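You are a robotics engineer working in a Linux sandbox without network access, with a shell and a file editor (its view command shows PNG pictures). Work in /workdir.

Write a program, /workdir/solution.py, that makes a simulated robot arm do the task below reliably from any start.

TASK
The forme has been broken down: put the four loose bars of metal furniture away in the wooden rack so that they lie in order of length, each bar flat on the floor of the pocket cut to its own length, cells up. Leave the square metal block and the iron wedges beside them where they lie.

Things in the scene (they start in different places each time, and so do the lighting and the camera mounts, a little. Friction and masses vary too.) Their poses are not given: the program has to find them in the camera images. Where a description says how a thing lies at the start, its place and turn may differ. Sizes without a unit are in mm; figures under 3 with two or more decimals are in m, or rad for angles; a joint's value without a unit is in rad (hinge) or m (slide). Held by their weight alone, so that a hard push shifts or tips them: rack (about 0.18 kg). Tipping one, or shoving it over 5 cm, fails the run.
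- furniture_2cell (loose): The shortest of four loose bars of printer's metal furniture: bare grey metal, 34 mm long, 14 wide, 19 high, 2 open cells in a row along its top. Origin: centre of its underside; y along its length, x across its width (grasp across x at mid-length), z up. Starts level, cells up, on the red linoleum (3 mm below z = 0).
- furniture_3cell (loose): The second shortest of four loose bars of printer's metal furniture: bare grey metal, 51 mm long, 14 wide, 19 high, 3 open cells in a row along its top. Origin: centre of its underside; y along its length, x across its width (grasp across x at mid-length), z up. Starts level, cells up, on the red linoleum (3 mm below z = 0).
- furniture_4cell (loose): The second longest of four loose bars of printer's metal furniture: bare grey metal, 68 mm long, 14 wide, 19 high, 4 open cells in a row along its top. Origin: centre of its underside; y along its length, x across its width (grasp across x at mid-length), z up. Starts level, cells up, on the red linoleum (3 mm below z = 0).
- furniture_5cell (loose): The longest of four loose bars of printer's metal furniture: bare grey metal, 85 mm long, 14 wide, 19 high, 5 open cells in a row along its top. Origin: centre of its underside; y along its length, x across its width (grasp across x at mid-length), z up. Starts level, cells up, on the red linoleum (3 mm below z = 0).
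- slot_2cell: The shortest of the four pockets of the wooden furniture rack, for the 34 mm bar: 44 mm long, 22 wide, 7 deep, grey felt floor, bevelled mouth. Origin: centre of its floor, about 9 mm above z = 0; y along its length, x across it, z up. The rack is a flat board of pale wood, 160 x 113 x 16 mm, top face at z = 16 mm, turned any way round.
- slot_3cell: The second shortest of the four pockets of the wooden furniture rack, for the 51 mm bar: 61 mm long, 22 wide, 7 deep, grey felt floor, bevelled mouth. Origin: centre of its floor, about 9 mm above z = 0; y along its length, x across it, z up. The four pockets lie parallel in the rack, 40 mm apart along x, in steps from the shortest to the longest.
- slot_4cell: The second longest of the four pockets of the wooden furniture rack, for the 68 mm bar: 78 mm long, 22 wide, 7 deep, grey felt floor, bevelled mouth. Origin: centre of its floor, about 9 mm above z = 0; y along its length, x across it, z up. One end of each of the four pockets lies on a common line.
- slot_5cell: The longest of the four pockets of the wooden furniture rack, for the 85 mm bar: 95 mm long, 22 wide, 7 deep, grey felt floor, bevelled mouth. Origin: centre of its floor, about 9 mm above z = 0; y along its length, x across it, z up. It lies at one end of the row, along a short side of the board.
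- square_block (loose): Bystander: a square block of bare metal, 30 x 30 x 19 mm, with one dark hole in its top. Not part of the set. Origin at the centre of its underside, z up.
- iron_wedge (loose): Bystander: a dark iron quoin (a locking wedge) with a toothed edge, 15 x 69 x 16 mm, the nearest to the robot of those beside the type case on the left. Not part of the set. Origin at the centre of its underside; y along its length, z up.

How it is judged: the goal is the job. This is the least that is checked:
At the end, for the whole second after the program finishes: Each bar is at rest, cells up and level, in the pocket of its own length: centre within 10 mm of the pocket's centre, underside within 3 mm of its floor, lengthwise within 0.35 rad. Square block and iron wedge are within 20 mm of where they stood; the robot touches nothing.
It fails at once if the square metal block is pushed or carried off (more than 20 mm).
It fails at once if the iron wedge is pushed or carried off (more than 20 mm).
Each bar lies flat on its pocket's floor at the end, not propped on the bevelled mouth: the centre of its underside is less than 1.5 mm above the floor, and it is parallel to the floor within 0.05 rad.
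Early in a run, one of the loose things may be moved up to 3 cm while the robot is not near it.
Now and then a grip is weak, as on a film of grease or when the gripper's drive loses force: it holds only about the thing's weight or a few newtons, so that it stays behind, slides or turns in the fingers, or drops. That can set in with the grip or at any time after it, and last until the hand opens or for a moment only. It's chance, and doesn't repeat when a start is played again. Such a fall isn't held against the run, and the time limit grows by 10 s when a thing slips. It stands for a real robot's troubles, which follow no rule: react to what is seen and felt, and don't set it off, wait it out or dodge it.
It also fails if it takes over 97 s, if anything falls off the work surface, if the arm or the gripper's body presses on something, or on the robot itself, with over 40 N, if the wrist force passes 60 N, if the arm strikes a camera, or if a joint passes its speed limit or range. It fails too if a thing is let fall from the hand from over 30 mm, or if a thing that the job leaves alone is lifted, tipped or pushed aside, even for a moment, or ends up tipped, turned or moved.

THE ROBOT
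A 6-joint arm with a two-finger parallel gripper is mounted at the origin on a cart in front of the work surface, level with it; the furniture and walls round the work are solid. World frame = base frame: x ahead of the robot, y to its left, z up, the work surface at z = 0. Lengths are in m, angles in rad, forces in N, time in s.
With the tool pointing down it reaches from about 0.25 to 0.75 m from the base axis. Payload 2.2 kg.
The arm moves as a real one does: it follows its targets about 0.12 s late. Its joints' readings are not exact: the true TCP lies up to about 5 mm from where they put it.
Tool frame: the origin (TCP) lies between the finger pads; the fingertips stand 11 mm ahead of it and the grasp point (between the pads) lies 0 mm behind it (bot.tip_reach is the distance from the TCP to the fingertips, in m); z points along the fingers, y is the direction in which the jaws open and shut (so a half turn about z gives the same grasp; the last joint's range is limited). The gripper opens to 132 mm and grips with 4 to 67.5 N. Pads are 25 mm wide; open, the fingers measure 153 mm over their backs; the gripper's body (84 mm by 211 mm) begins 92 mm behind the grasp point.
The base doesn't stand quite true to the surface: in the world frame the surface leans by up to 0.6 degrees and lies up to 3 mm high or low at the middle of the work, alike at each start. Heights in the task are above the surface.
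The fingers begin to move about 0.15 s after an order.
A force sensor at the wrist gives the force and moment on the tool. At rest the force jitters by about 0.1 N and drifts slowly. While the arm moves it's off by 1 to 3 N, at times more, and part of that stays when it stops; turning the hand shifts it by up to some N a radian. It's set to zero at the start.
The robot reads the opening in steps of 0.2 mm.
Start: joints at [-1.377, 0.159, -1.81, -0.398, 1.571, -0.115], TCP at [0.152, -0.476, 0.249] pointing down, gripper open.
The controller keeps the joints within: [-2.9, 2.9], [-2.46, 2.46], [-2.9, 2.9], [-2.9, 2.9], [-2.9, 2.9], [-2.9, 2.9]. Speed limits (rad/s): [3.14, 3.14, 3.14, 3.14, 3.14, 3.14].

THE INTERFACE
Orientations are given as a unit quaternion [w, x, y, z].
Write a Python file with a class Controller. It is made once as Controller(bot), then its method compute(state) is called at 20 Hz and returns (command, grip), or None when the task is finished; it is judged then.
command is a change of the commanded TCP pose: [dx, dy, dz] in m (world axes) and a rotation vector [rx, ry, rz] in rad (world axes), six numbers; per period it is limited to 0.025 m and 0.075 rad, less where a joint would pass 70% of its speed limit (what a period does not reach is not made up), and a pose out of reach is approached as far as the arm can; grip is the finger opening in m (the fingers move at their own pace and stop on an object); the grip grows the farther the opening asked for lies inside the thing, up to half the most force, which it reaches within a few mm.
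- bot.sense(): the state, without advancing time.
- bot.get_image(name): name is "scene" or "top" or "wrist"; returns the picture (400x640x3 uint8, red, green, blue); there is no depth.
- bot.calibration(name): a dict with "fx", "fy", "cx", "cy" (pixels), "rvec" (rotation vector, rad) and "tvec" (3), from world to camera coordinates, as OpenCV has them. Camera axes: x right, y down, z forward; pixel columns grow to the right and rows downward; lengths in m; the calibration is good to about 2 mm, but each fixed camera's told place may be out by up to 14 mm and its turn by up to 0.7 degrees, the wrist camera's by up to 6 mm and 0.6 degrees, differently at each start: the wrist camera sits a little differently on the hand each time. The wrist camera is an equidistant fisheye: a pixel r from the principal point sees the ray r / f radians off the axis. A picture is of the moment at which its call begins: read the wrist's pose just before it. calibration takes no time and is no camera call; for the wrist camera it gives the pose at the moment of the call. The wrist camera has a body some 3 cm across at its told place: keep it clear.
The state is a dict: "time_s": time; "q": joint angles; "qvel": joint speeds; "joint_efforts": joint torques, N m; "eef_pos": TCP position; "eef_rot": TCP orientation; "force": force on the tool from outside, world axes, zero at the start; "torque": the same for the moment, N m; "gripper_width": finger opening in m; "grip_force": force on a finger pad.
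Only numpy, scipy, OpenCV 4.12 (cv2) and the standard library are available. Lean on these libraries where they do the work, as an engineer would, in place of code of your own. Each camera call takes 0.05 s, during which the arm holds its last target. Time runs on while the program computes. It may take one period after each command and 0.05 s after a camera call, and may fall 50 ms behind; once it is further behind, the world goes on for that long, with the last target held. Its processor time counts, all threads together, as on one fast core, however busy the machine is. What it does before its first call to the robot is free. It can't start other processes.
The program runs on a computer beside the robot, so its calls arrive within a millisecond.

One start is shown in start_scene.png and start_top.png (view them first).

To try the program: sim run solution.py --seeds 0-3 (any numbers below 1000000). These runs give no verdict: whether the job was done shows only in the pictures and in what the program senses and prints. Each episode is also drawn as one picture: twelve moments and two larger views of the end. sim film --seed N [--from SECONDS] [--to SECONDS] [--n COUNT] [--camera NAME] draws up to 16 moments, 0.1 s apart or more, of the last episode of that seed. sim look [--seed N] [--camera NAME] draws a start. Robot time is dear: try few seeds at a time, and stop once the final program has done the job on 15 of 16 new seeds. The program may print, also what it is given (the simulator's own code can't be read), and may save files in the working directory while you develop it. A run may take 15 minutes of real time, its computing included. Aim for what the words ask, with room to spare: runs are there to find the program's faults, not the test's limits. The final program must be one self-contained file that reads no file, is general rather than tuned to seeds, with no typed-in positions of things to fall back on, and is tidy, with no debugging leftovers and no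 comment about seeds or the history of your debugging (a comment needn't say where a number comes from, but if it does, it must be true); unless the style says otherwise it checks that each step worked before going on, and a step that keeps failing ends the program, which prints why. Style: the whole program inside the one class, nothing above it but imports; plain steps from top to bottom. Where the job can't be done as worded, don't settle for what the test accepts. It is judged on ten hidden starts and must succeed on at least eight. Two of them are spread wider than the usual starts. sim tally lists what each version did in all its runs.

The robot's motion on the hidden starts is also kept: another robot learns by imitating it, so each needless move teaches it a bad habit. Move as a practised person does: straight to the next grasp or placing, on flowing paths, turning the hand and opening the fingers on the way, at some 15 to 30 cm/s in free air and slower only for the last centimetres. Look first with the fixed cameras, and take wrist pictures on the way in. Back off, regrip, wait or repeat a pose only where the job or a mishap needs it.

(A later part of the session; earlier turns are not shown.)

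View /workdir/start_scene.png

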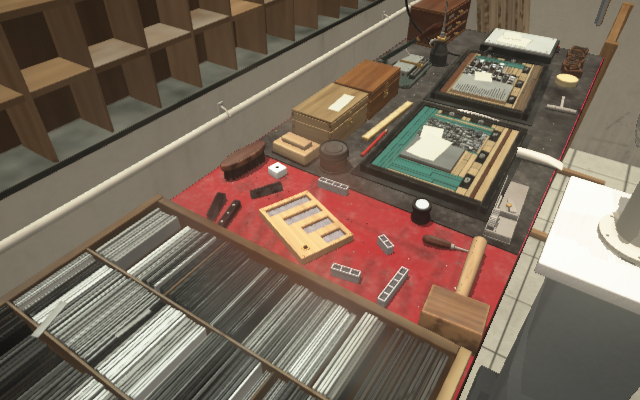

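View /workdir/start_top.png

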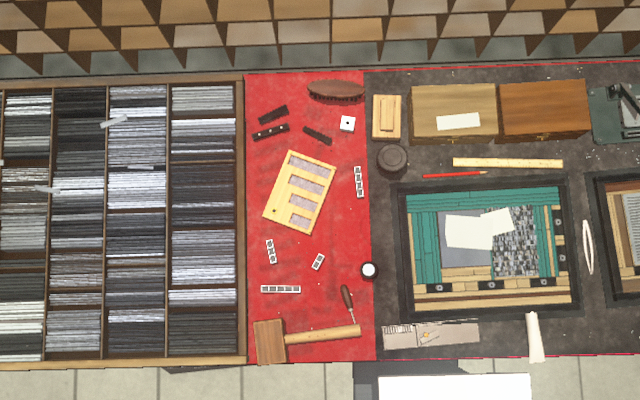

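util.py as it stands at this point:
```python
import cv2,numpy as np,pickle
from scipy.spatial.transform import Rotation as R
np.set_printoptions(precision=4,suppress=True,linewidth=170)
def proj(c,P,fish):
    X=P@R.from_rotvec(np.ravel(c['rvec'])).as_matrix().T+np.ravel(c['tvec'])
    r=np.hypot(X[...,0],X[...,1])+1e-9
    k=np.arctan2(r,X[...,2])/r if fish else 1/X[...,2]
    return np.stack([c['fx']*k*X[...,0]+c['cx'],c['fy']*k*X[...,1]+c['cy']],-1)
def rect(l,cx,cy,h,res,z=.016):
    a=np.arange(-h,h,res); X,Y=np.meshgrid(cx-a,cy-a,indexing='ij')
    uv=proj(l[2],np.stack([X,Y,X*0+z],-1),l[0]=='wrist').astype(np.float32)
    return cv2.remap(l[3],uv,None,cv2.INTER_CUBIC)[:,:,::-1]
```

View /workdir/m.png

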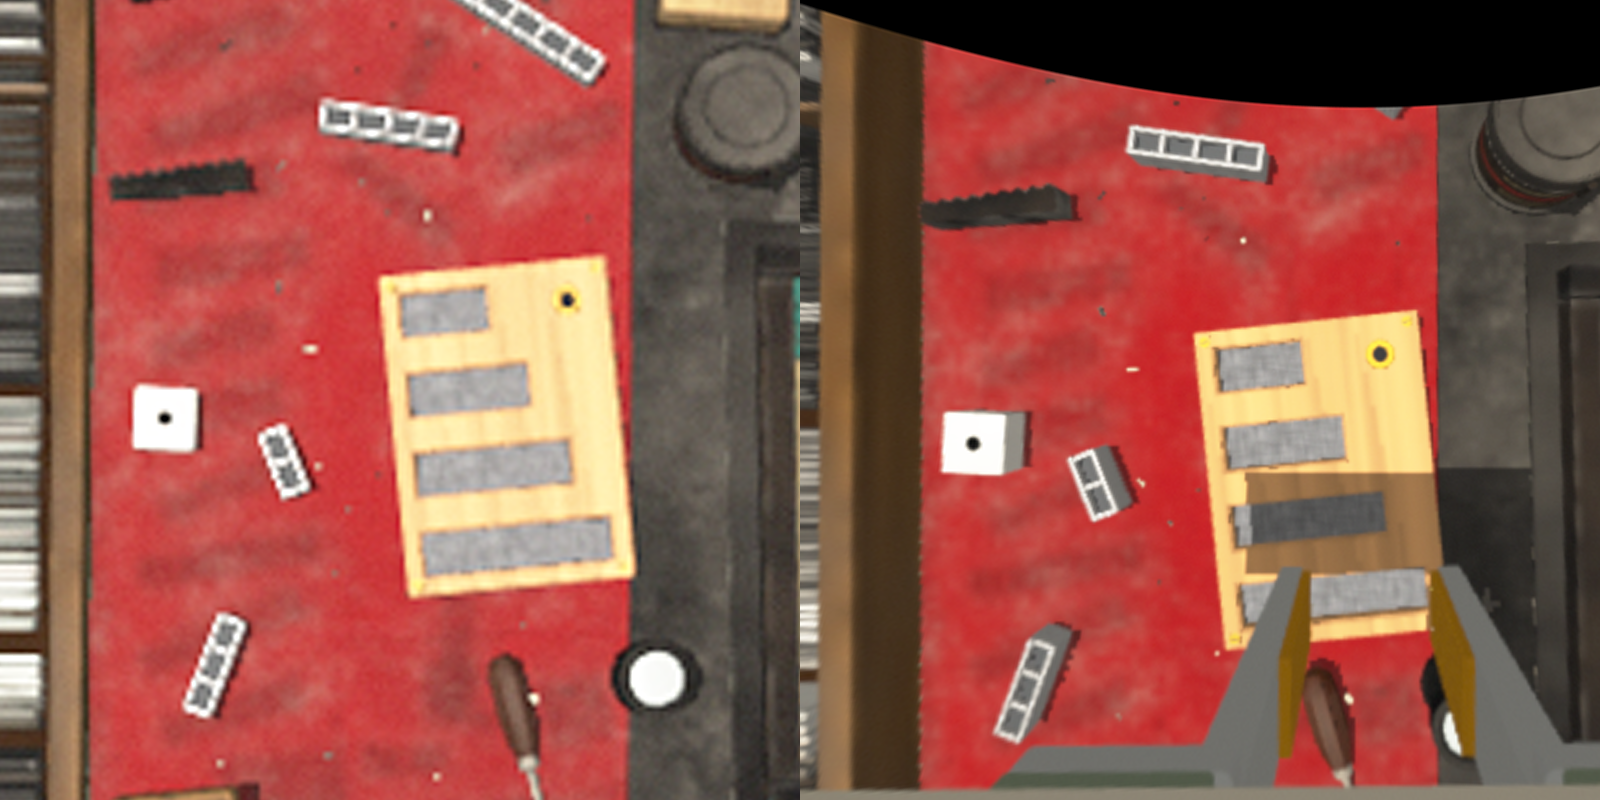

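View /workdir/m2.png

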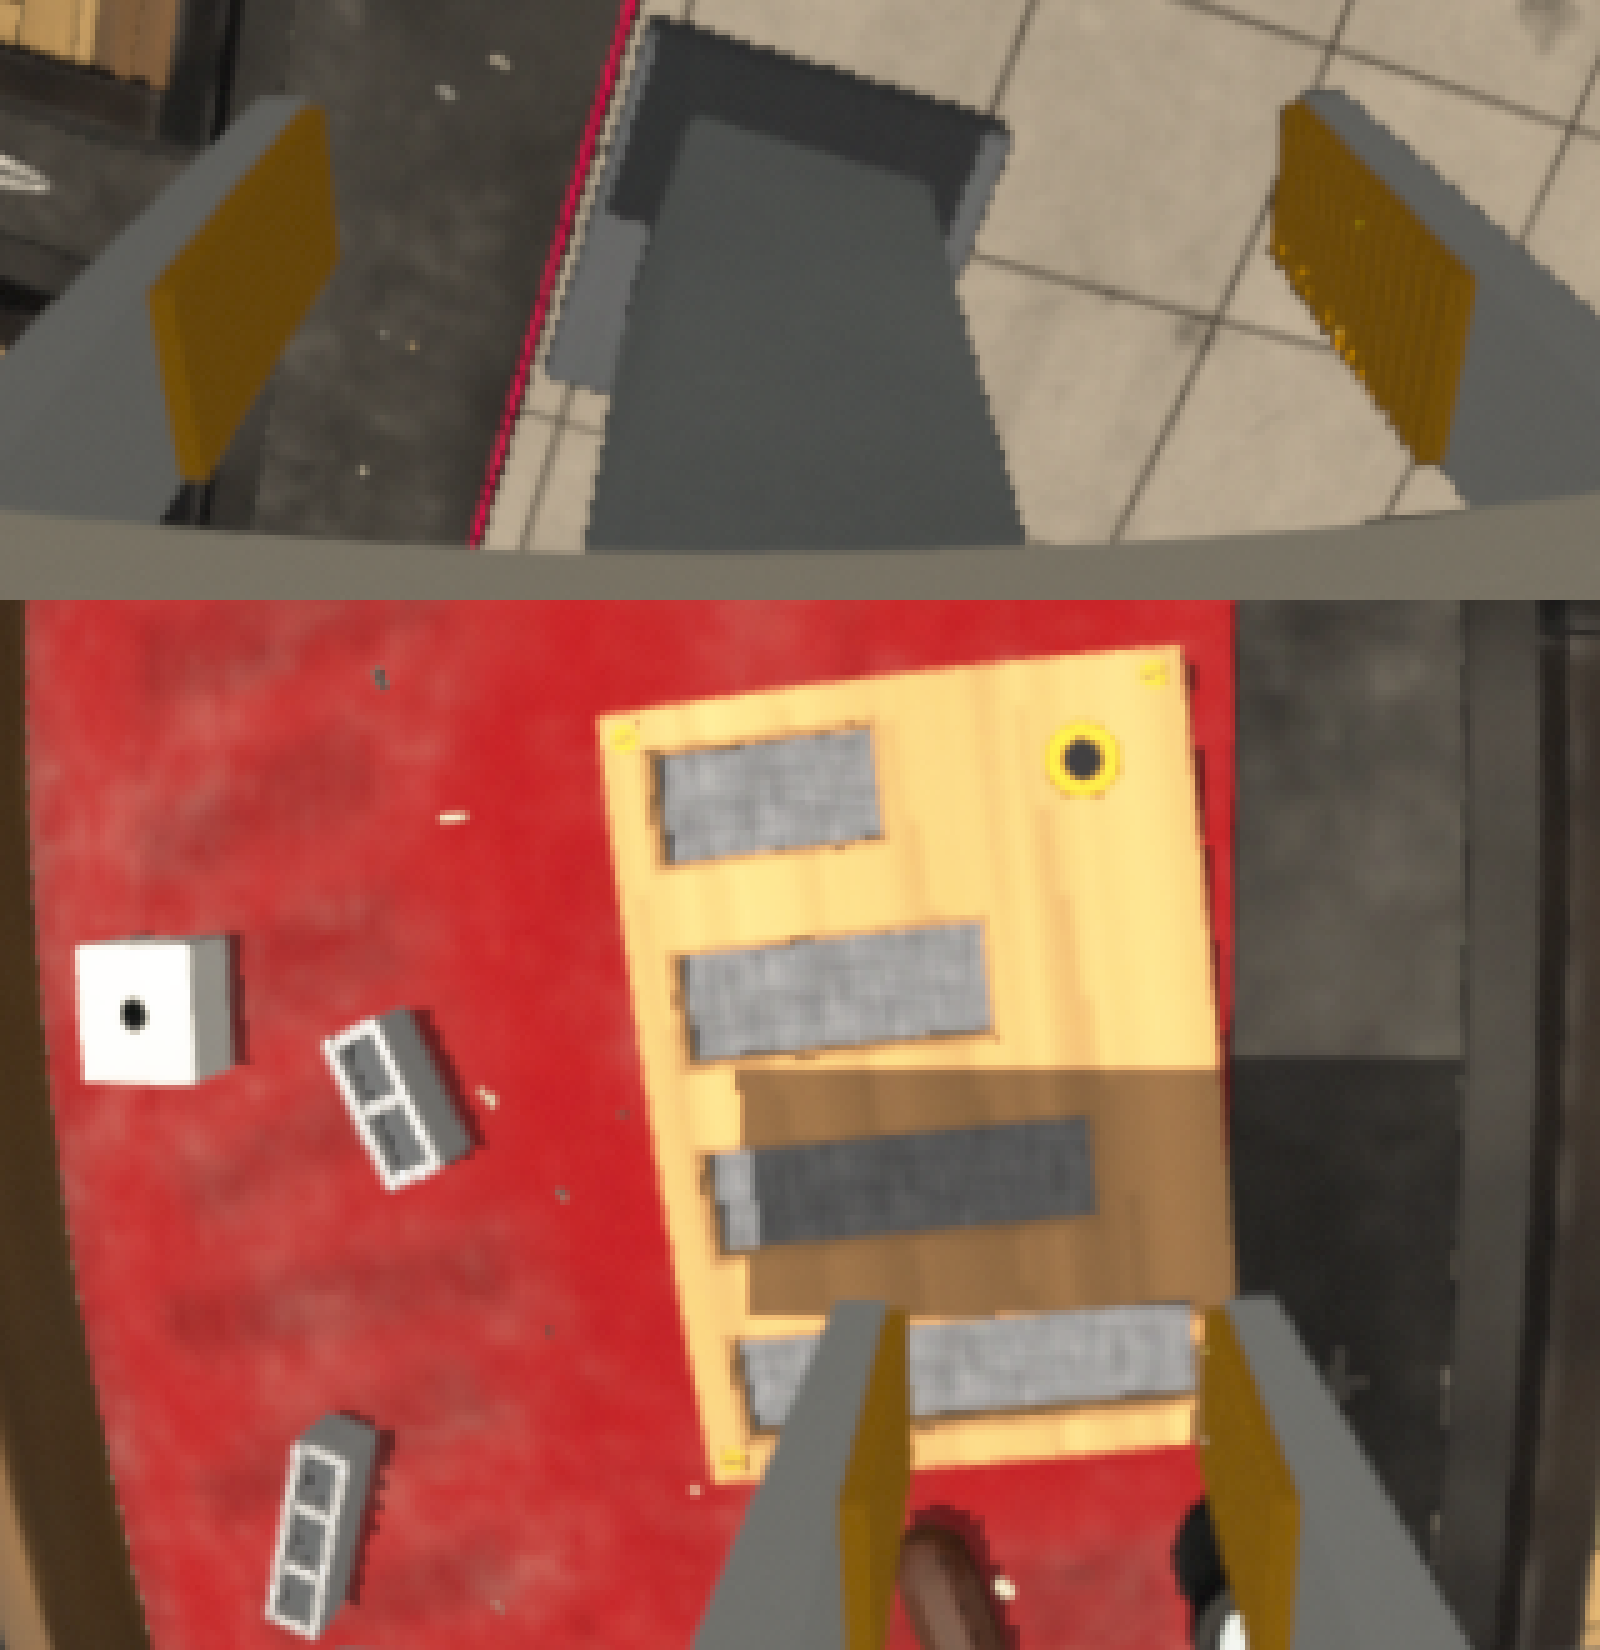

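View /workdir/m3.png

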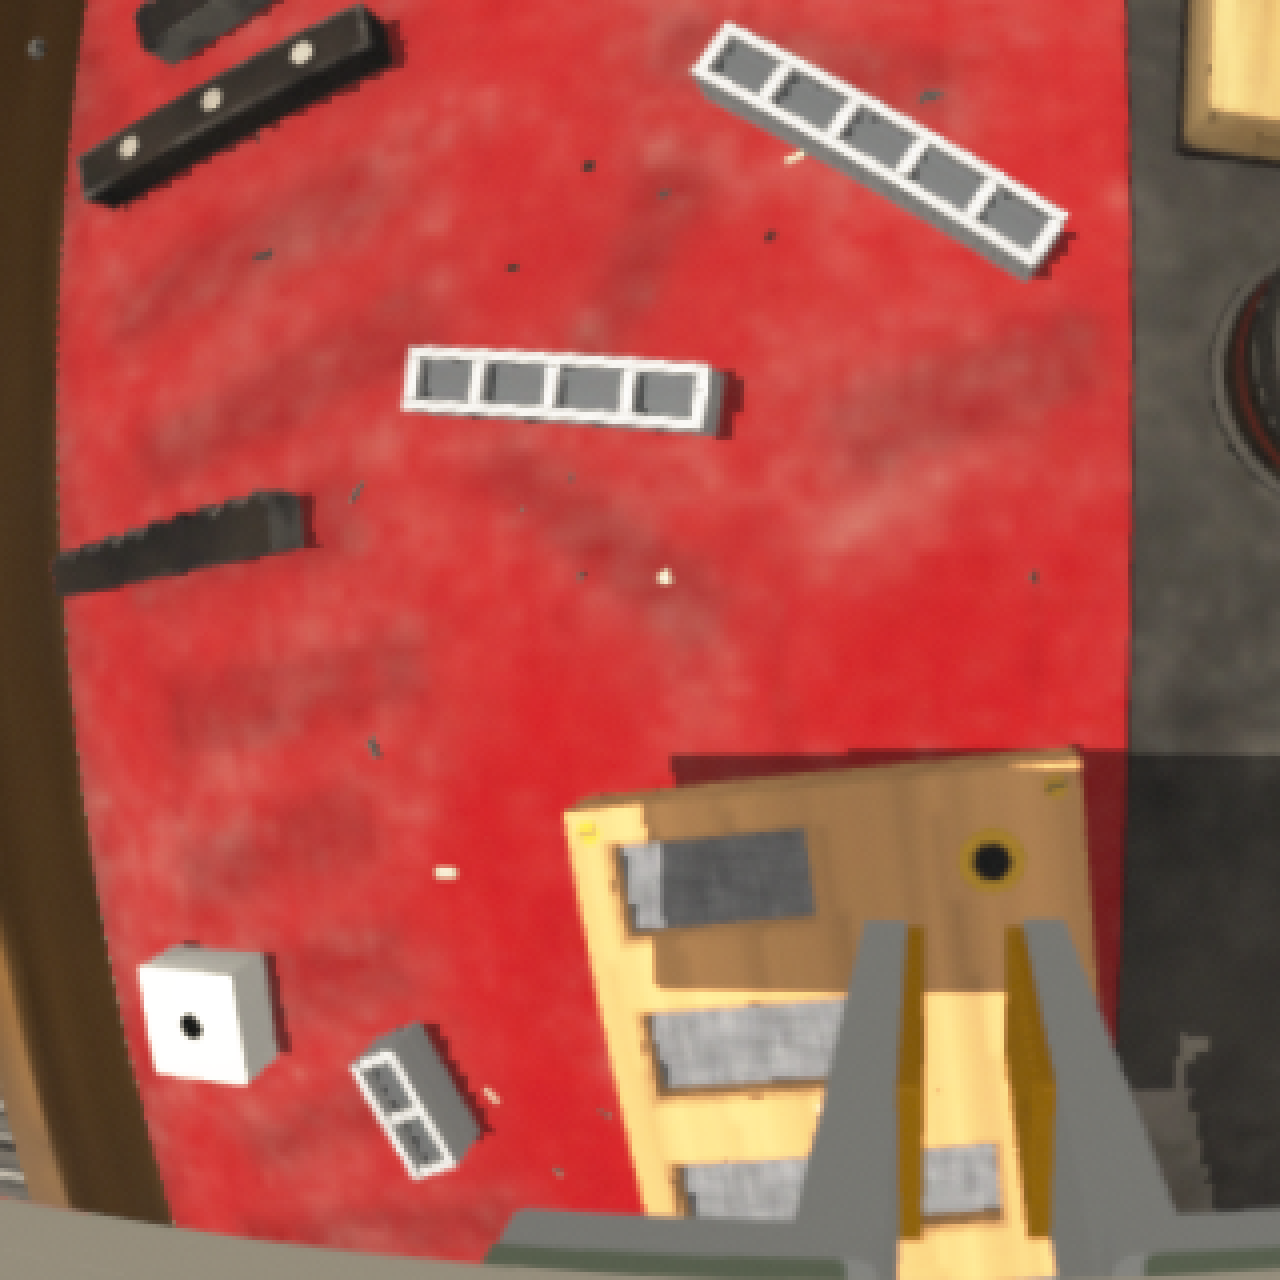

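```bash
cd /workdir; cat > g1.py <<'E'
from util import *
from scipy.optimize import least_squares
L,tr=pickle.load(open('data/p0.pkl','rb'))
def tool(l):
    st,c=l[1],l[2]; r=R.from_quat(st['eef_rot'],scalar_first=True); Rc=R.from_rotvec(c['rvec']); C=-Rc.inv().apply(c['tvec'])
    return r.inv()*Rc.inv(), r.inv().apply(C-st['eef_pos'])
for i in (2,3,6,9): print(tool(L[i])[0].as_rotvec(),tool(L[i])[1]*1000)
r0,C0=tool(L[2]); c=L[2][2]
# hand-picked pad corners: (image, side, xsign, outer, tip, u, v)
f=lambda x,y,ox,oy,s:(ox+x/s-.5,oy+y/s-.5)
A=lambda x,y:f(x,y,160,210,5); B=lambda x,y:f(x,y-600,110,90,5); Cc=lambda x,y:f(x,y,80,0,4)
pts=[(2,-1,1,0,1,A(324,107)),(2,-1,-1,0,1,A(340,258)),(2,-1,1,1,0,A(149,290)),(2,-1,-1,1,0,A(184,481)),(2,-1,-1,0,0,A(209,481)),
(2,1,1,0,1,A(1282,101)),(2,1,-1,0,1,A(1272,250)),(2,1,1,1,0,A(1476,277)),(2,1,-1,1,0,A(1442,464)),(2,1,-1,0,0,A(1418,464)),
(6,-1,1,0,1,B(908,1309)),(6,-1,1,1,0,B(840,1503)),(6,1,1,0,1,B(1203,1305)),(6,1,1,1,0,B(1300,1497)),
(9,-1,1,0,1,Cc(922,928)),(9,-1,1,1,0,Cc(898,1086)),(9,-1,-1,1,0,Cc(900,1240)),(9,-1,-1,0,0,Cc(922,1240)),(9,1,1,0,1,Cc(1007,927)),(9,1,1,1,0,Cc(1056,1084)),(9,1,-1,1,0,Cc(1052,1238)),(9,1,-1,0,0,Cc(1029,1238))]
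def res(p):
    o=[]
    for i,s,xs,out,tip,uv in pts:
        w=L[i][1]['gripper_width']
        P=np.array([xs*p[6]/1e3,s*(w/2+(out*p[7]+p[9])/1e3),.011 if tip else p[8]/1e3])
        X=(R.from_rotvec(p[3:6]/100)*r0).inv().apply(P-C0-p[:3]/1e3)
        o+=list(proj(dict(c,rvec=[0,0,0],tvec=[0,0,0]),X,1)-uv)
    return np.r_[o,p[3:6]*.3]
s=least_squares(res,[0,0,0,0,0,0,12.5,3,-40,0]); print(s.x,s.fun.std(), np.sqrt(np.diag(np.linalg.inv(s.jac.T@s.jac)))*.25)
print(s.fun)
E
python3 g1.py
```

```text
[-0.1904 -0.1893  1.564 ] [  76.5892   -0.2633 -189.0703]
[-0.1904 -0.1893  1.564 ] [  76.5893   -0.2658 -189.0734]
[-0.1904 -0.1893  1.564 ] [  76.5895   -0.2645 -189.0707]
[-0.1904 -0.1893  1.564 ] [  76.5896   -0.2634 -189.0721]
[  2.4622  -4.3485   4.8695  -0.7361   0.0687   0.3447  11.4536   2.8077 -47.9284  -0.1151] 0.2638178224474791 [0.3537 0.2261 0.4631 0.108  0.2244 0.0883 0.0381 0.0695 0.308  0.064 ]
[-0.0546  0.1007 -0.0418  0.3524  0.1418  0.2645  0.0214 -0.4359 -0.2615 -0.0669  0.3007 -0.2741 -0.8235  0.1492 -0.0316 -0.0469 -0.1157 -0.3297  0.1606  0.1453 -0.0272
 -0.0131 -0.1768  0.3936  0.4439  0.2928  0.1653  0.5245  0.4801 -0.2972 -0.2587 -0.4044  0.1733  0.0366  0.0929  0.024  -0.0008 -0.22    0.0897 -0.3685 -0.319   0.0127
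  0.0438  0.1508 -0.2208  0.0206  0.1034]
```

```bash
cd /workdir; cat >> g1.py <<'E'
p=s.x; rt=R.from_rotvec(p[3:6]/100)*r0; Ct=C0+p[:3]/1e3
def ray(i,uv):
    st=L[i][1]; r=R.from_quat(st['eef_rot'],scalar_first=True)
    a=(np.array(uv)-[c['cx'],c['cy']])/c['fx']; t=np.hypot(*a); d=np.r_[a/t*np.sin(t),np.cos(t)]
    return st['eef_pos']+r.apply(Ct),(r*rt).apply(d)
def at(i,uv,z):
    o,d=ray(i,uv); return o+d*(z-o[2])/d[2]
for n,i,q,z in (('b4',9,[Cc(410,345),Cc(711,365),Cc(704,430),Cc(402,409)],.016),('b5',9,[Cc(727,21),Cc(1069,213),Cc(1034,269),Cc(691,71)],.016),
 ('b2',6,[B(378,1016),B(443,1163),B(391,1191),B(320,1042)],.016),('b3',6,[B(351,1455),B(316,1640),B(264,1616),B(296,1438)],.016),
 ('rack',6,[B(596,715),B(1181,645),B(1237,1437),B(714,1486)],.016),
 ('s2',6,[B(653,753),B(869,728),B(882,838),B(666,866)],.009),('s3',6,[B(678,957),B(981,922),B(991,1035),B(692,1064)],.009),('s4',6,[B(707,1153),B(1088,1117),B(1098,1213),B(721,1252)],.009)):
    P=np.array([at(i,u,z) for u in q]); d=P[1]-P[0]+P[2]-P[3]
    print(n,P.mean(0),np.arctan2(d[1],d[0]),np.linalg.norm(P-np.roll(P,-1,0),axis=1)*1e3)
E
python3 g1.py | tail -8
```

```text
b4 [0.6088 0.2827 0.016 ] -1.710675191033937 [66.4308 13.3705 66.7942 13.8369]
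b5 [0.6581 0.2154 0.016 ] -2.145560695131281 [82.5997 14.0249 83.1469 13.3368]
b2 [0.4423 0.3333 0.016 ] -2.757051056413236 [32.4648 13.6162 33.8389 14.5429]
b3 [0.3423 0.3671 0.016 ] 2.773938020749647 [52.1259 14.0118 50.2466 13.6863]
rack [0.4438 0.222  0.016 ] -1.4723162514745063 [110.5075 156.9217 108.8005 157.1892]
s2 [0.4999 0.2527 0.009 ] -1.4813709685319476 [42.232  21.2839 42.4976 22.2052]
s3 [0.4611 0.2405 0.009 ] -1.4802922333165756 [59.5114 22.0229 59.2589 21.329 ]
s4 [0.4231 0.2281 0.009 ] -1.4757641874034446 [76.0151 19.6048 76.4702 20.6553]
```

```bash
cd /workdir; cat > probe1.py <<'E'
import numpy as np, cv2, pickle
from scipy.spatial.transform import Rotation as R
D=lambda a:R.from_euler('z',a)*R.from_euler('x',np.pi)
class Controller:
    def __init__(s,bot):
        s.bot=bot; s.g=s.run(); s.log=[]; s.tr=[]
    def compute(s,st):
        s.st=st; return next(s.g,None)
    def snap(s,n):
        st=s.bot.sense(); c=s.bot.calibration(n); s.log.append((n,st,c,s.bot.get_image(n)))
    def go(s,p,r,g,T,every=0,wait=5):
        p0,r0=s.p.copy(),s.r; rv=(r*r0.inv()).as_rotvec(); t0=s.st['time_s']; i=0
        while s.st['time_s']<t0+T+wait*.05:
            i+=1
            if every and i%every==0: s.snap('wrist')
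            u=min(1,(s.bot.sense()['time_s']+.05-t0)/T); u=u*u*(3-2*u)
            pp=p0+(np.array(p)-p0)*u; rr=R.from_rotvec(rv*u)*r0
            d=pp-s.p; d*=min(1,.0249/(np.linalg.norm(d)+1e-9)); w=(rr*s.r.inv()).as_rotvec(); w*=min(1,.074/(np.linalg.norm(w)+1e-9))
            s.p=s.p+d; s.r=R.from_rotvec(w)*s.r
            s.tr.append((s.st,s.p,g))
            yield np.r_[d,w],g
    def touch(s,g,name):
        f0=s.st['force'][2]
        while s.st['force'][2]-f0<3 and s.p[2]>-.01:
            s.p=s.p+[0,0,-.0006]; s.tr.append((s.st,s.p,g)); yield [0,0,-.0006,0,0,0],g
        print(name,s.st['time_s'],s.st['eef_pos'],'tip',s.st['eef_pos'][2]-.011,s.st['force'],len(s.log)); s.z=s.st['eef_pos'][2]
        s.snap('wrist')
    def run(s):
        np.set_printoptions(precision=4,suppress=True)
        s.p=np.array(s.st['eef_pos']); s.r=R.from_quat(s.st['eef_rot'],scalar_first=True)
        for n in('top','scene','wrist'): s.snap(n)
        yield from s.go([.475,.19,.12],D(0),0,3,8)
        yield from s.go([.475,.19,.035],D(0),0,1,5)
        yield from s.touch(0,'rack')
        yield from s.go([.475,.19,.05],D(0),0,.5)
        yield from s.go([.56,.28,.05],D(0),0,.8)
        yield from s.go([.56,.28,.02],D(0),0,.5)
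        yield from s.touch(0,'lino'); zl=s.z
        yield from s.go([.56,.28,.1],D(-.8),0.035,1)
        yield from s.go([.6092,.2840,.08],D(-1.711),0.035,1,4)
        yield from s.go([.6092,.2840,zl+.009],D(-1.711),0.035,1,3)
        yield from s.go(s.p,s.r,0.006,.4); s.snap('wrist'); print(s.st,len(s.log))
        yield from s.go([.6092,.2840,.065],s.r,0.006,.6,4)
        yield from s.go([.4215,.2287,.065],D(-1.478),0.006,1.2,4)
        yield from s.go([.4215,.2287,.035],D(-1.478),0.006,.6,4)
        yield from s.touch(.006,'seat')
        yield from s.go(s.p,s.r,0.024,.3); s.snap('wrist')
        yield from s.go(s.p+[0,0,.05],s.r,0.024,.6,3)
        yield from s.go([.339,.371,.07],D(-.368),0.035,1.4,4)
        yield from s.go([.339,.371,zl+.009],D(-.368),0.035,.8,4)
        yield from s.go(s.p,s.r,0.0,.4); s.snap('wrist'); print(s.st,len(s.log))
        yield from s.go(s.p+[0,0,.025],s.r,0.0,.5)
        yield from s.go(s.p,s.r,0.03,.4); s.snap('wrist'); s.snap('top')
        pickle.dump((s.log,s.tr),open('data/p1.pkl','wb'))
E
sim run probe1.py --seeds 0; python3 -c "
from util import *
L,tr=pickle.load(open('data/p1.pkl','rb'))
I=[cv2.putText(l[3][110:330,200:440,::-1].copy(),str(i),(5,15),0,.5,(0,255,0)) for i,l in enumerate(L) if i>10]
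I+=[I[0]*0]*(-len(I)%7)
cv2.imwrite('m.png',np.vstack([np.hstack(I[i:i+7]) for i in range(0,len(I),7)]))"
```

View /workdir/m.png

```text
seed 0: ran (26.21 s, 0.06 s of it while the program computed)
  peaks (forces smoothed over 0.04 s; joint_speed as a share of its limit): {'wrist_N': 21.36, 'joint_speed': 0.44}
  printed:
    rack 5.85 [0.4752 0.1899 0.0219] tip 0.01088057004481002 [-2.2712 -0.1854  5.9842] 14
    lino 9.9 [0.5601 0.2796 0.0044] tip -0.006604628467430193 [-8.2118 -3.5152 10.3024] 15
    {'time_s': 14.3, 'q': array([ 0.351 ,  0.9189, -1.437 , -0.7842,  1.569 ,  2.0621]), 'qvel': array([ 0.0003, -0.0006, -0.0001,  0.0017, -0.0019,  0.0006]), 'joint_efforts': array([ -4.7277, -19.0733,   4.3151,  -4.4986,  -0.6402,   0.5523]), 'eef_pos': array([0.6094, 0.2835, 0.0143]), 'eef_rot': array([-0.0008, -0.6558,  0.755 , -0.0007]), 'force': array([0.3661, 0.2048, 0.3212]), 'torque': array([0.0423, 0.0027, 0.0056]), 'grip_force': 33.74805271625519, 'gripper_width': 0.013668} 28
    seat 18.5 [0.4219 0.2283 0.0255] tip 0.014470693171574709 [-1.1503 -0.4422  4.2905] 40
    {'time_s': 23.35, 'q': array([ 0.7167,  0.6642, -2.12  , -1.2141,  1.569 ,  1.0846]), 'qvel': array([ 0.0026,  0.0004,  0.0003,  0.0018, -0.0014, -0.002 ]), 'joint_efforts': array([  4.3157, -13.4561,   1.3493,  -4.5967,   0.3618,  -0.5706]), 'eef_pos': array([0.3391, 0.3706, 0.0142]), 'eef_rot': array([ 0.0002,  0.9831, -0.1829,  0.0009]), 'force': array([-0.5688, -0.0558, -0.2657]), 'torque': array([0.0109, 0.0378, 0.0073]), 'grip_force': 33.523061871528625, 'gripper_width': 0.013668} 57
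seed 0 drawn, picture: /workdir/pics/film_2_0.png
1 run
```

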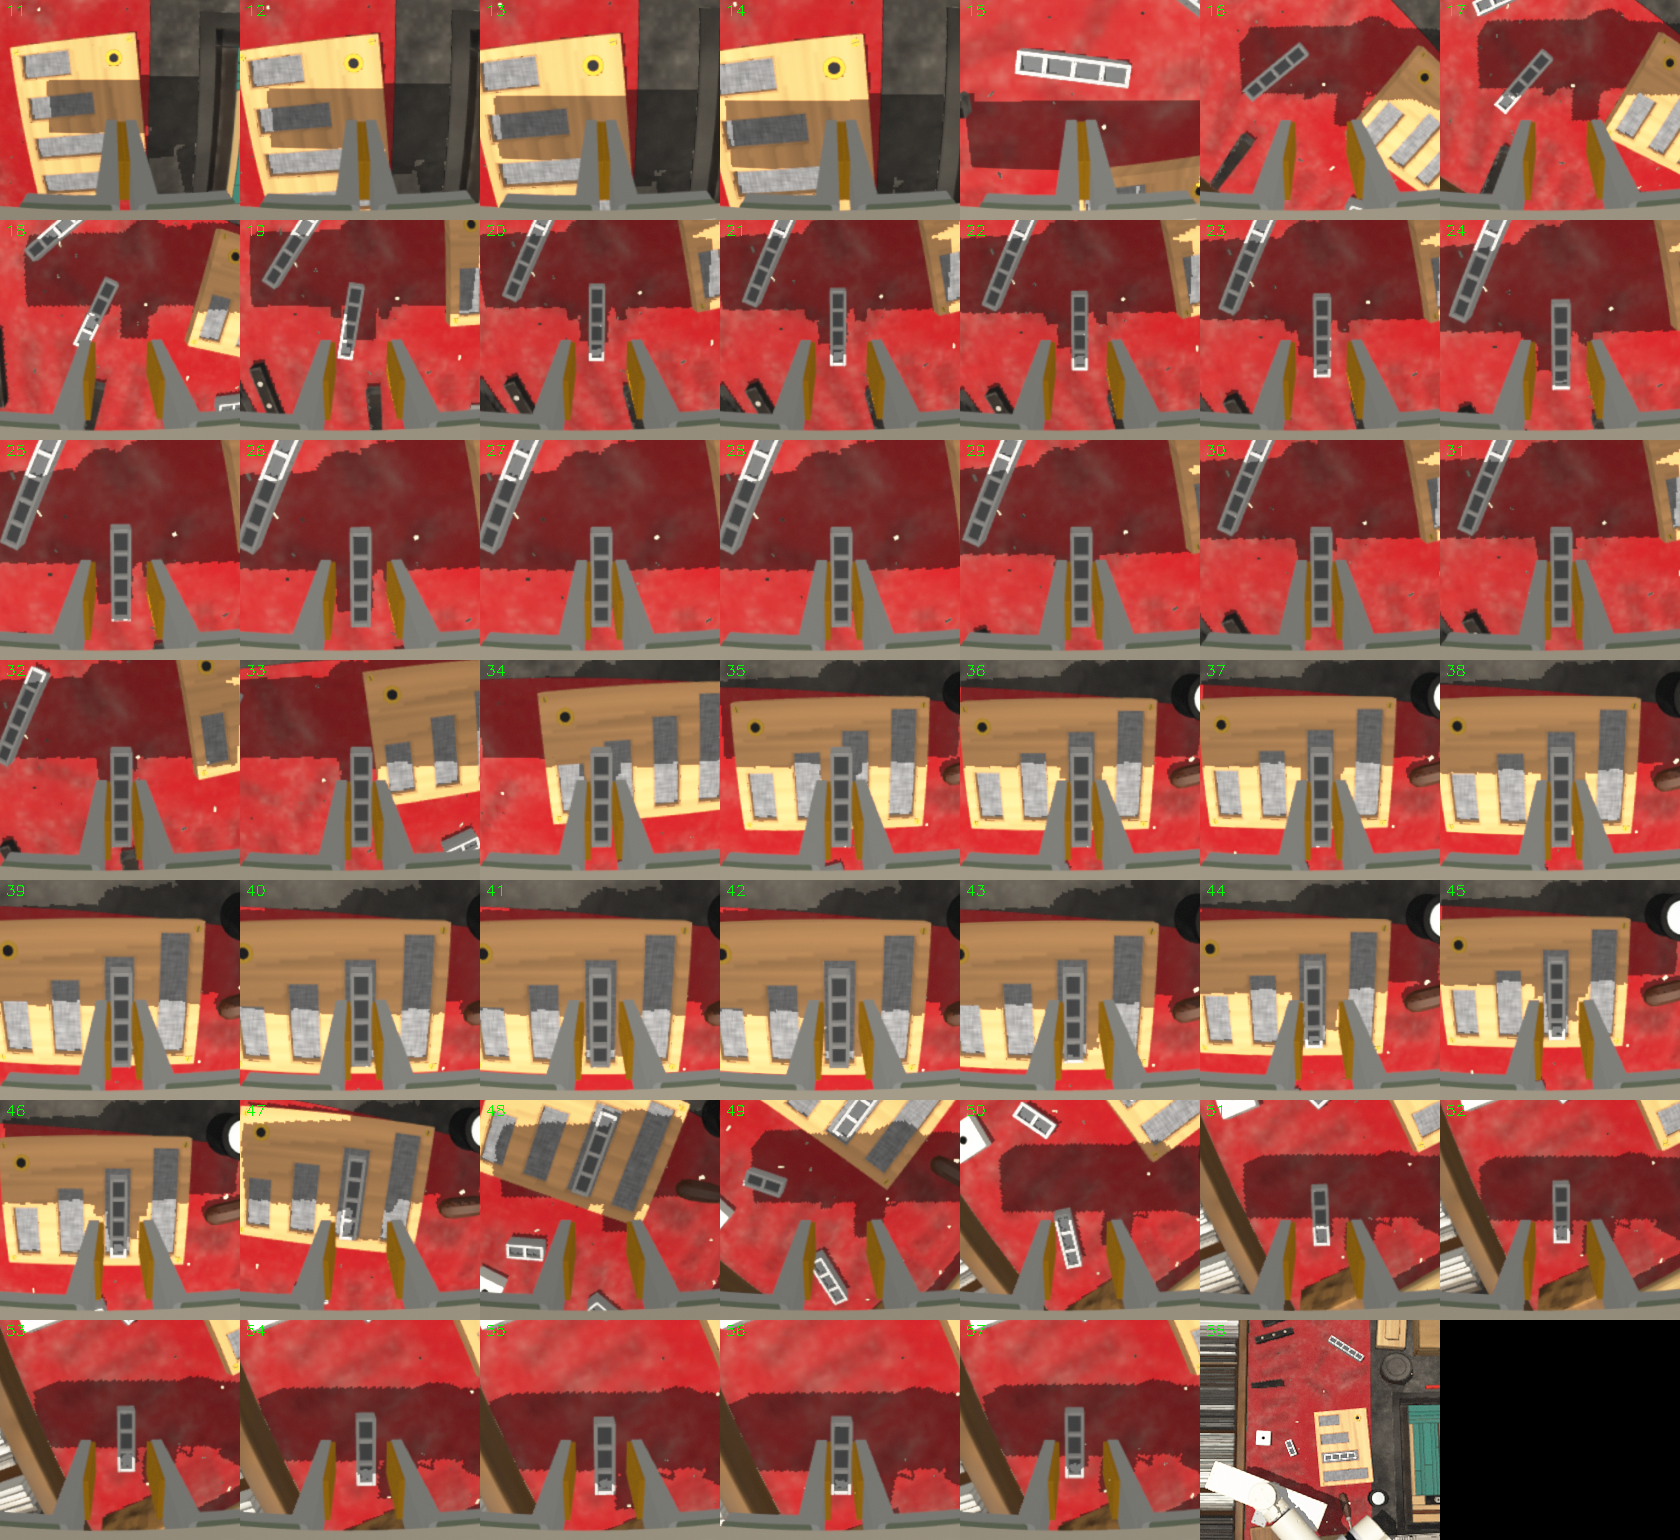

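```bash
cd /workdir; python3 -c "
from util import *
L,tr=pickle.load(open('data/p1.pkl','rb'))
z=lambda i,x,y,w,h,s:cv2.resize(L[i][3][y:y+h,x:x+w,::-1],None,fx=s,fy=s,interpolation=cv2.INTER_NEAREST)
cv2.imwrite('m.png',np.vstack([np.hstack([z(15,250,110,130,130,6),z(26,255,180,130,130,6)]),np.hstack([z(45,255,170,130,130,6),z(55,255,180,130,130,6)])]))
for st,p,g in tr:
  t=st['time_s']
  if 18.1<t<19.4 or 13.4<t<14.3: print(round(t,2),st['eef_pos'],p,round(st['gripper_width'],4),g,round(st['grip_force'],1),st['force'])
"; for s in 4 5 6 7 8 9 10 11 12 13 14 15; do sim look --seed $s --camera top >/dev/null; done; python3 -c "
import cv2,numpy as np
I=[cv2.resize(cv2.imread(f'/workdir/pics/look_{i}.png')[50:370,220:420],None,fx=1.5,fy=1.5) for i in range(7,19)]
cv2.imwrite('/workdir/m2.png',np.vstack([np.hstack(I[i:i+6]) for i in (0,6)]))"
```

View /workdir/m.png

View /workdir/m2.png

```text
13.45 [0.6089 0.2834 0.0153] [0.6092 0.284  0.0134] 0.0351 0.035 0.0 [0.0299 0.4664 0.3857]
13.5 [0.6091 0.2834 0.0145] [0.6092 0.284  0.0134] 0.0351 0.035 0.0 [ 0.1863  0.1286 -0.2394]
13.6 [0.6093 0.2835 0.0143] [0.6092 0.284  0.0134] 0.0351 0.035 0.0 [ 0.1617 -0.0259  0.0178]
13.65 [0.6094 0.2835 0.0143] [0.6092 0.284  0.0134] 0.0351 0.006 0.0 [0.2626 0.1189 0.0533]
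13.7 [0.6094 0.2835 0.0143] [0.6092 0.284  0.0134] 0.0351 0.006 0.0 [ 0.3908 -0.0375  0.1047]
13.75 [0.6094 0.2835 0.0143] [0.6092 0.284  0.0134] 0.0351 0.006 0.0 [ 0.0843 -0.0615  0.1921]
13.8 [0.6094 0.2835 0.0143] [0.6092 0.284  0.0134] 0.0351 0.006 0.0 [ 0.1494 -0.136   0.116 ]
13.85 [0.6094 0.2835 0.0143] [0.6092 0.284  0.0134] 0.0288 0.006 0.0 [ 0.3396 -0.0339  0.0683]
13.9 [0.6094 0.2835 0.0143] [0.6092 0.284  0.0134] 0.0175 0.006 0.0 [ 0.2824 -0.105   0.2007]
13.95 [0.6094 0.2835 0.0143] [0.6092 0.284  0.0134] 0.0137 0.006 33.7 [0.1388 0.2453 0.328 ]
14.0 [0.6094 0.2835 0.0143] [0.6092 0.284  0.0134] 0.0137 0.006 33.7 [0.3347 0.1681 0.3215]
14.05 [0.6094 0.2835 0.0143] [0.6092 0.284  0.0134] 0.0137 0.006 33.7 [0.0735 0.2124 0.2526]
14.1 [0.6094 0.2835 0.0143] [0.6092 0.284  0.0134] 0.0137 0.006 33.7 [0.148  0.1818 0.4895]
14.15 [0.6094 0.2835 0.0143] [0.6092 0.284  0.0134] 0.0137 0.006 33.7 [0.1879 0.2652 0.3459]
14.2 [0.6094 0.2835 0.0143] [0.6092 0.284  0.0134] 0.0137 0.006 33.7 [0.395  0.1962 0.2449]
14.25 [0.6094 0.2835 0.0143] [0.6092 0.284  0.0134] 0.0137 0.006 33.7 [0.1902 0.1244 0.4599]
18.15 [0.4216 0.2282 0.0294] [0.4215 0.2287 0.0266] 0.0137 0.006 33.7 [ 0.0561  0.0029 -0.7062]
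18.2 [0.4216 0.2282 0.0288] [0.4215 0.2287 0.026 ] 0.0137 0.006 33.7 [ 0.0086 -0.28   -1.0206]
18.25 [0.4216 0.2282 0.0282] [0.4215 0.2287 0.0254] 0.0137 0.006 33.7 [-0.2827 -0.3078 -0.7388]
18.3 [0.4216 0.2282 0.0276] [0.4215 0.2287 0.0248] 0.0137 0.006 33.7 [ 0.6825 -0.1127 -0.5326]
18.35 [0.4216 0.2282 0.027 ] [0.4215 0.2287 0.0242] 0.0137 0.006 33.7 [ 0.3482 -0.0884 -0.5114]
18.4 [0.4216 0.2282 0.0264] [0.4215 0.2287 0.0236] 0.0137 0.006 33.7 [ 0.3384  0.0853 -0.5482]
18.45 [0.4216 0.2282 0.0258] [0.4215 0.2287 0.023 ] 0.0137 0.006 33.7 [-0.2957 -0.0814  0.0316]
18.5 [0.4219 0.2283 0.0255] [0.4215 0.2287 0.023 ] 0.0137 0.024 33.8 [-1.1503 -0.4422  4.2905]
18.6 [0.4227 0.2286 0.0252] [0.4215 0.2287 0.023 ] 0.0137 0.024 33.8 [-1.9863 -0.3908  9.3795]
18.65 [0.4228 0.2287 0.0252] [0.4215 0.2287 0.023 ] 0.0137 0.024 33.8 [-1.6523 -0.591   9.2091]
18.7 [0.4229 0.2287 0.0252] [0.4215 0.2287 0.023 ] 0.0137 0.024 33.8 [-1.7215 -0.9062  9.5616]
18.75 [0.4226 0.2286 0.0248] [0.4215 0.2287 0.023 ] 0.019 0.024 0.0 [0.7638 0.3187 0.7641]
18.8 [0.4223 0.2285 0.0244] [0.4215 0.2287 0.023 ] 0.0222 0.024 0.0 [0.2363 0.3132 0.1557]
18.85 [0.4221 0.2284 0.0242] [0.4215 0.2287 0.023 ] 0.0235 0.024 0.0 [0.215  0.1346 0.1523]
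18.9 [0.4221 0.2284 0.0241] [0.4215 0.2287 0.023 ] 0.0239 0.024 0.0 [ 0.2376  0.0207 -0.0099]
18.95 [0.4221 0.2284 0.0241] [0.4215 0.2287 0.023 ] 0.0239 0.024 0.0 [0.2779 0.1114 0.0103]
19.0 [0.4221 0.2284 0.0241] [0.4215 0.2287 0.023 ] 0.0241 0.024 0.0 [ 0.0973 -0.2249  0.1216]
19.05 [0.4221 0.2284 0.0241] [0.4215 0.2287 0.0267] 0.0241 0.024 0.0 [ 0.3786 -0.0567  0.1212]
19.15 [0.4221 0.2284 0.0241] [0.4215 0.2287 0.0308] 0.0241 0.024 0.0 [0.4203 0.0241 0.0809]
19.2 [0.4214 0.2281 0.0237] [0.4215 0.2287 0.0418] 0.0241 0.024 0.0 [0.2886 0.1329 0.678 ]
19.3 [0.4191 0.2272 0.0254] [0.4215 0.2287 0.048 ] 0.0241 0.024 0.0 [-0.2     0.2376 -0.4717]
19.35 [0.418  0.2268 0.0288] [0.4215 0.2287 0.0542] 0.0241 0.024 0.1 [ 0.5105 -0.4086 -2.5689]
```

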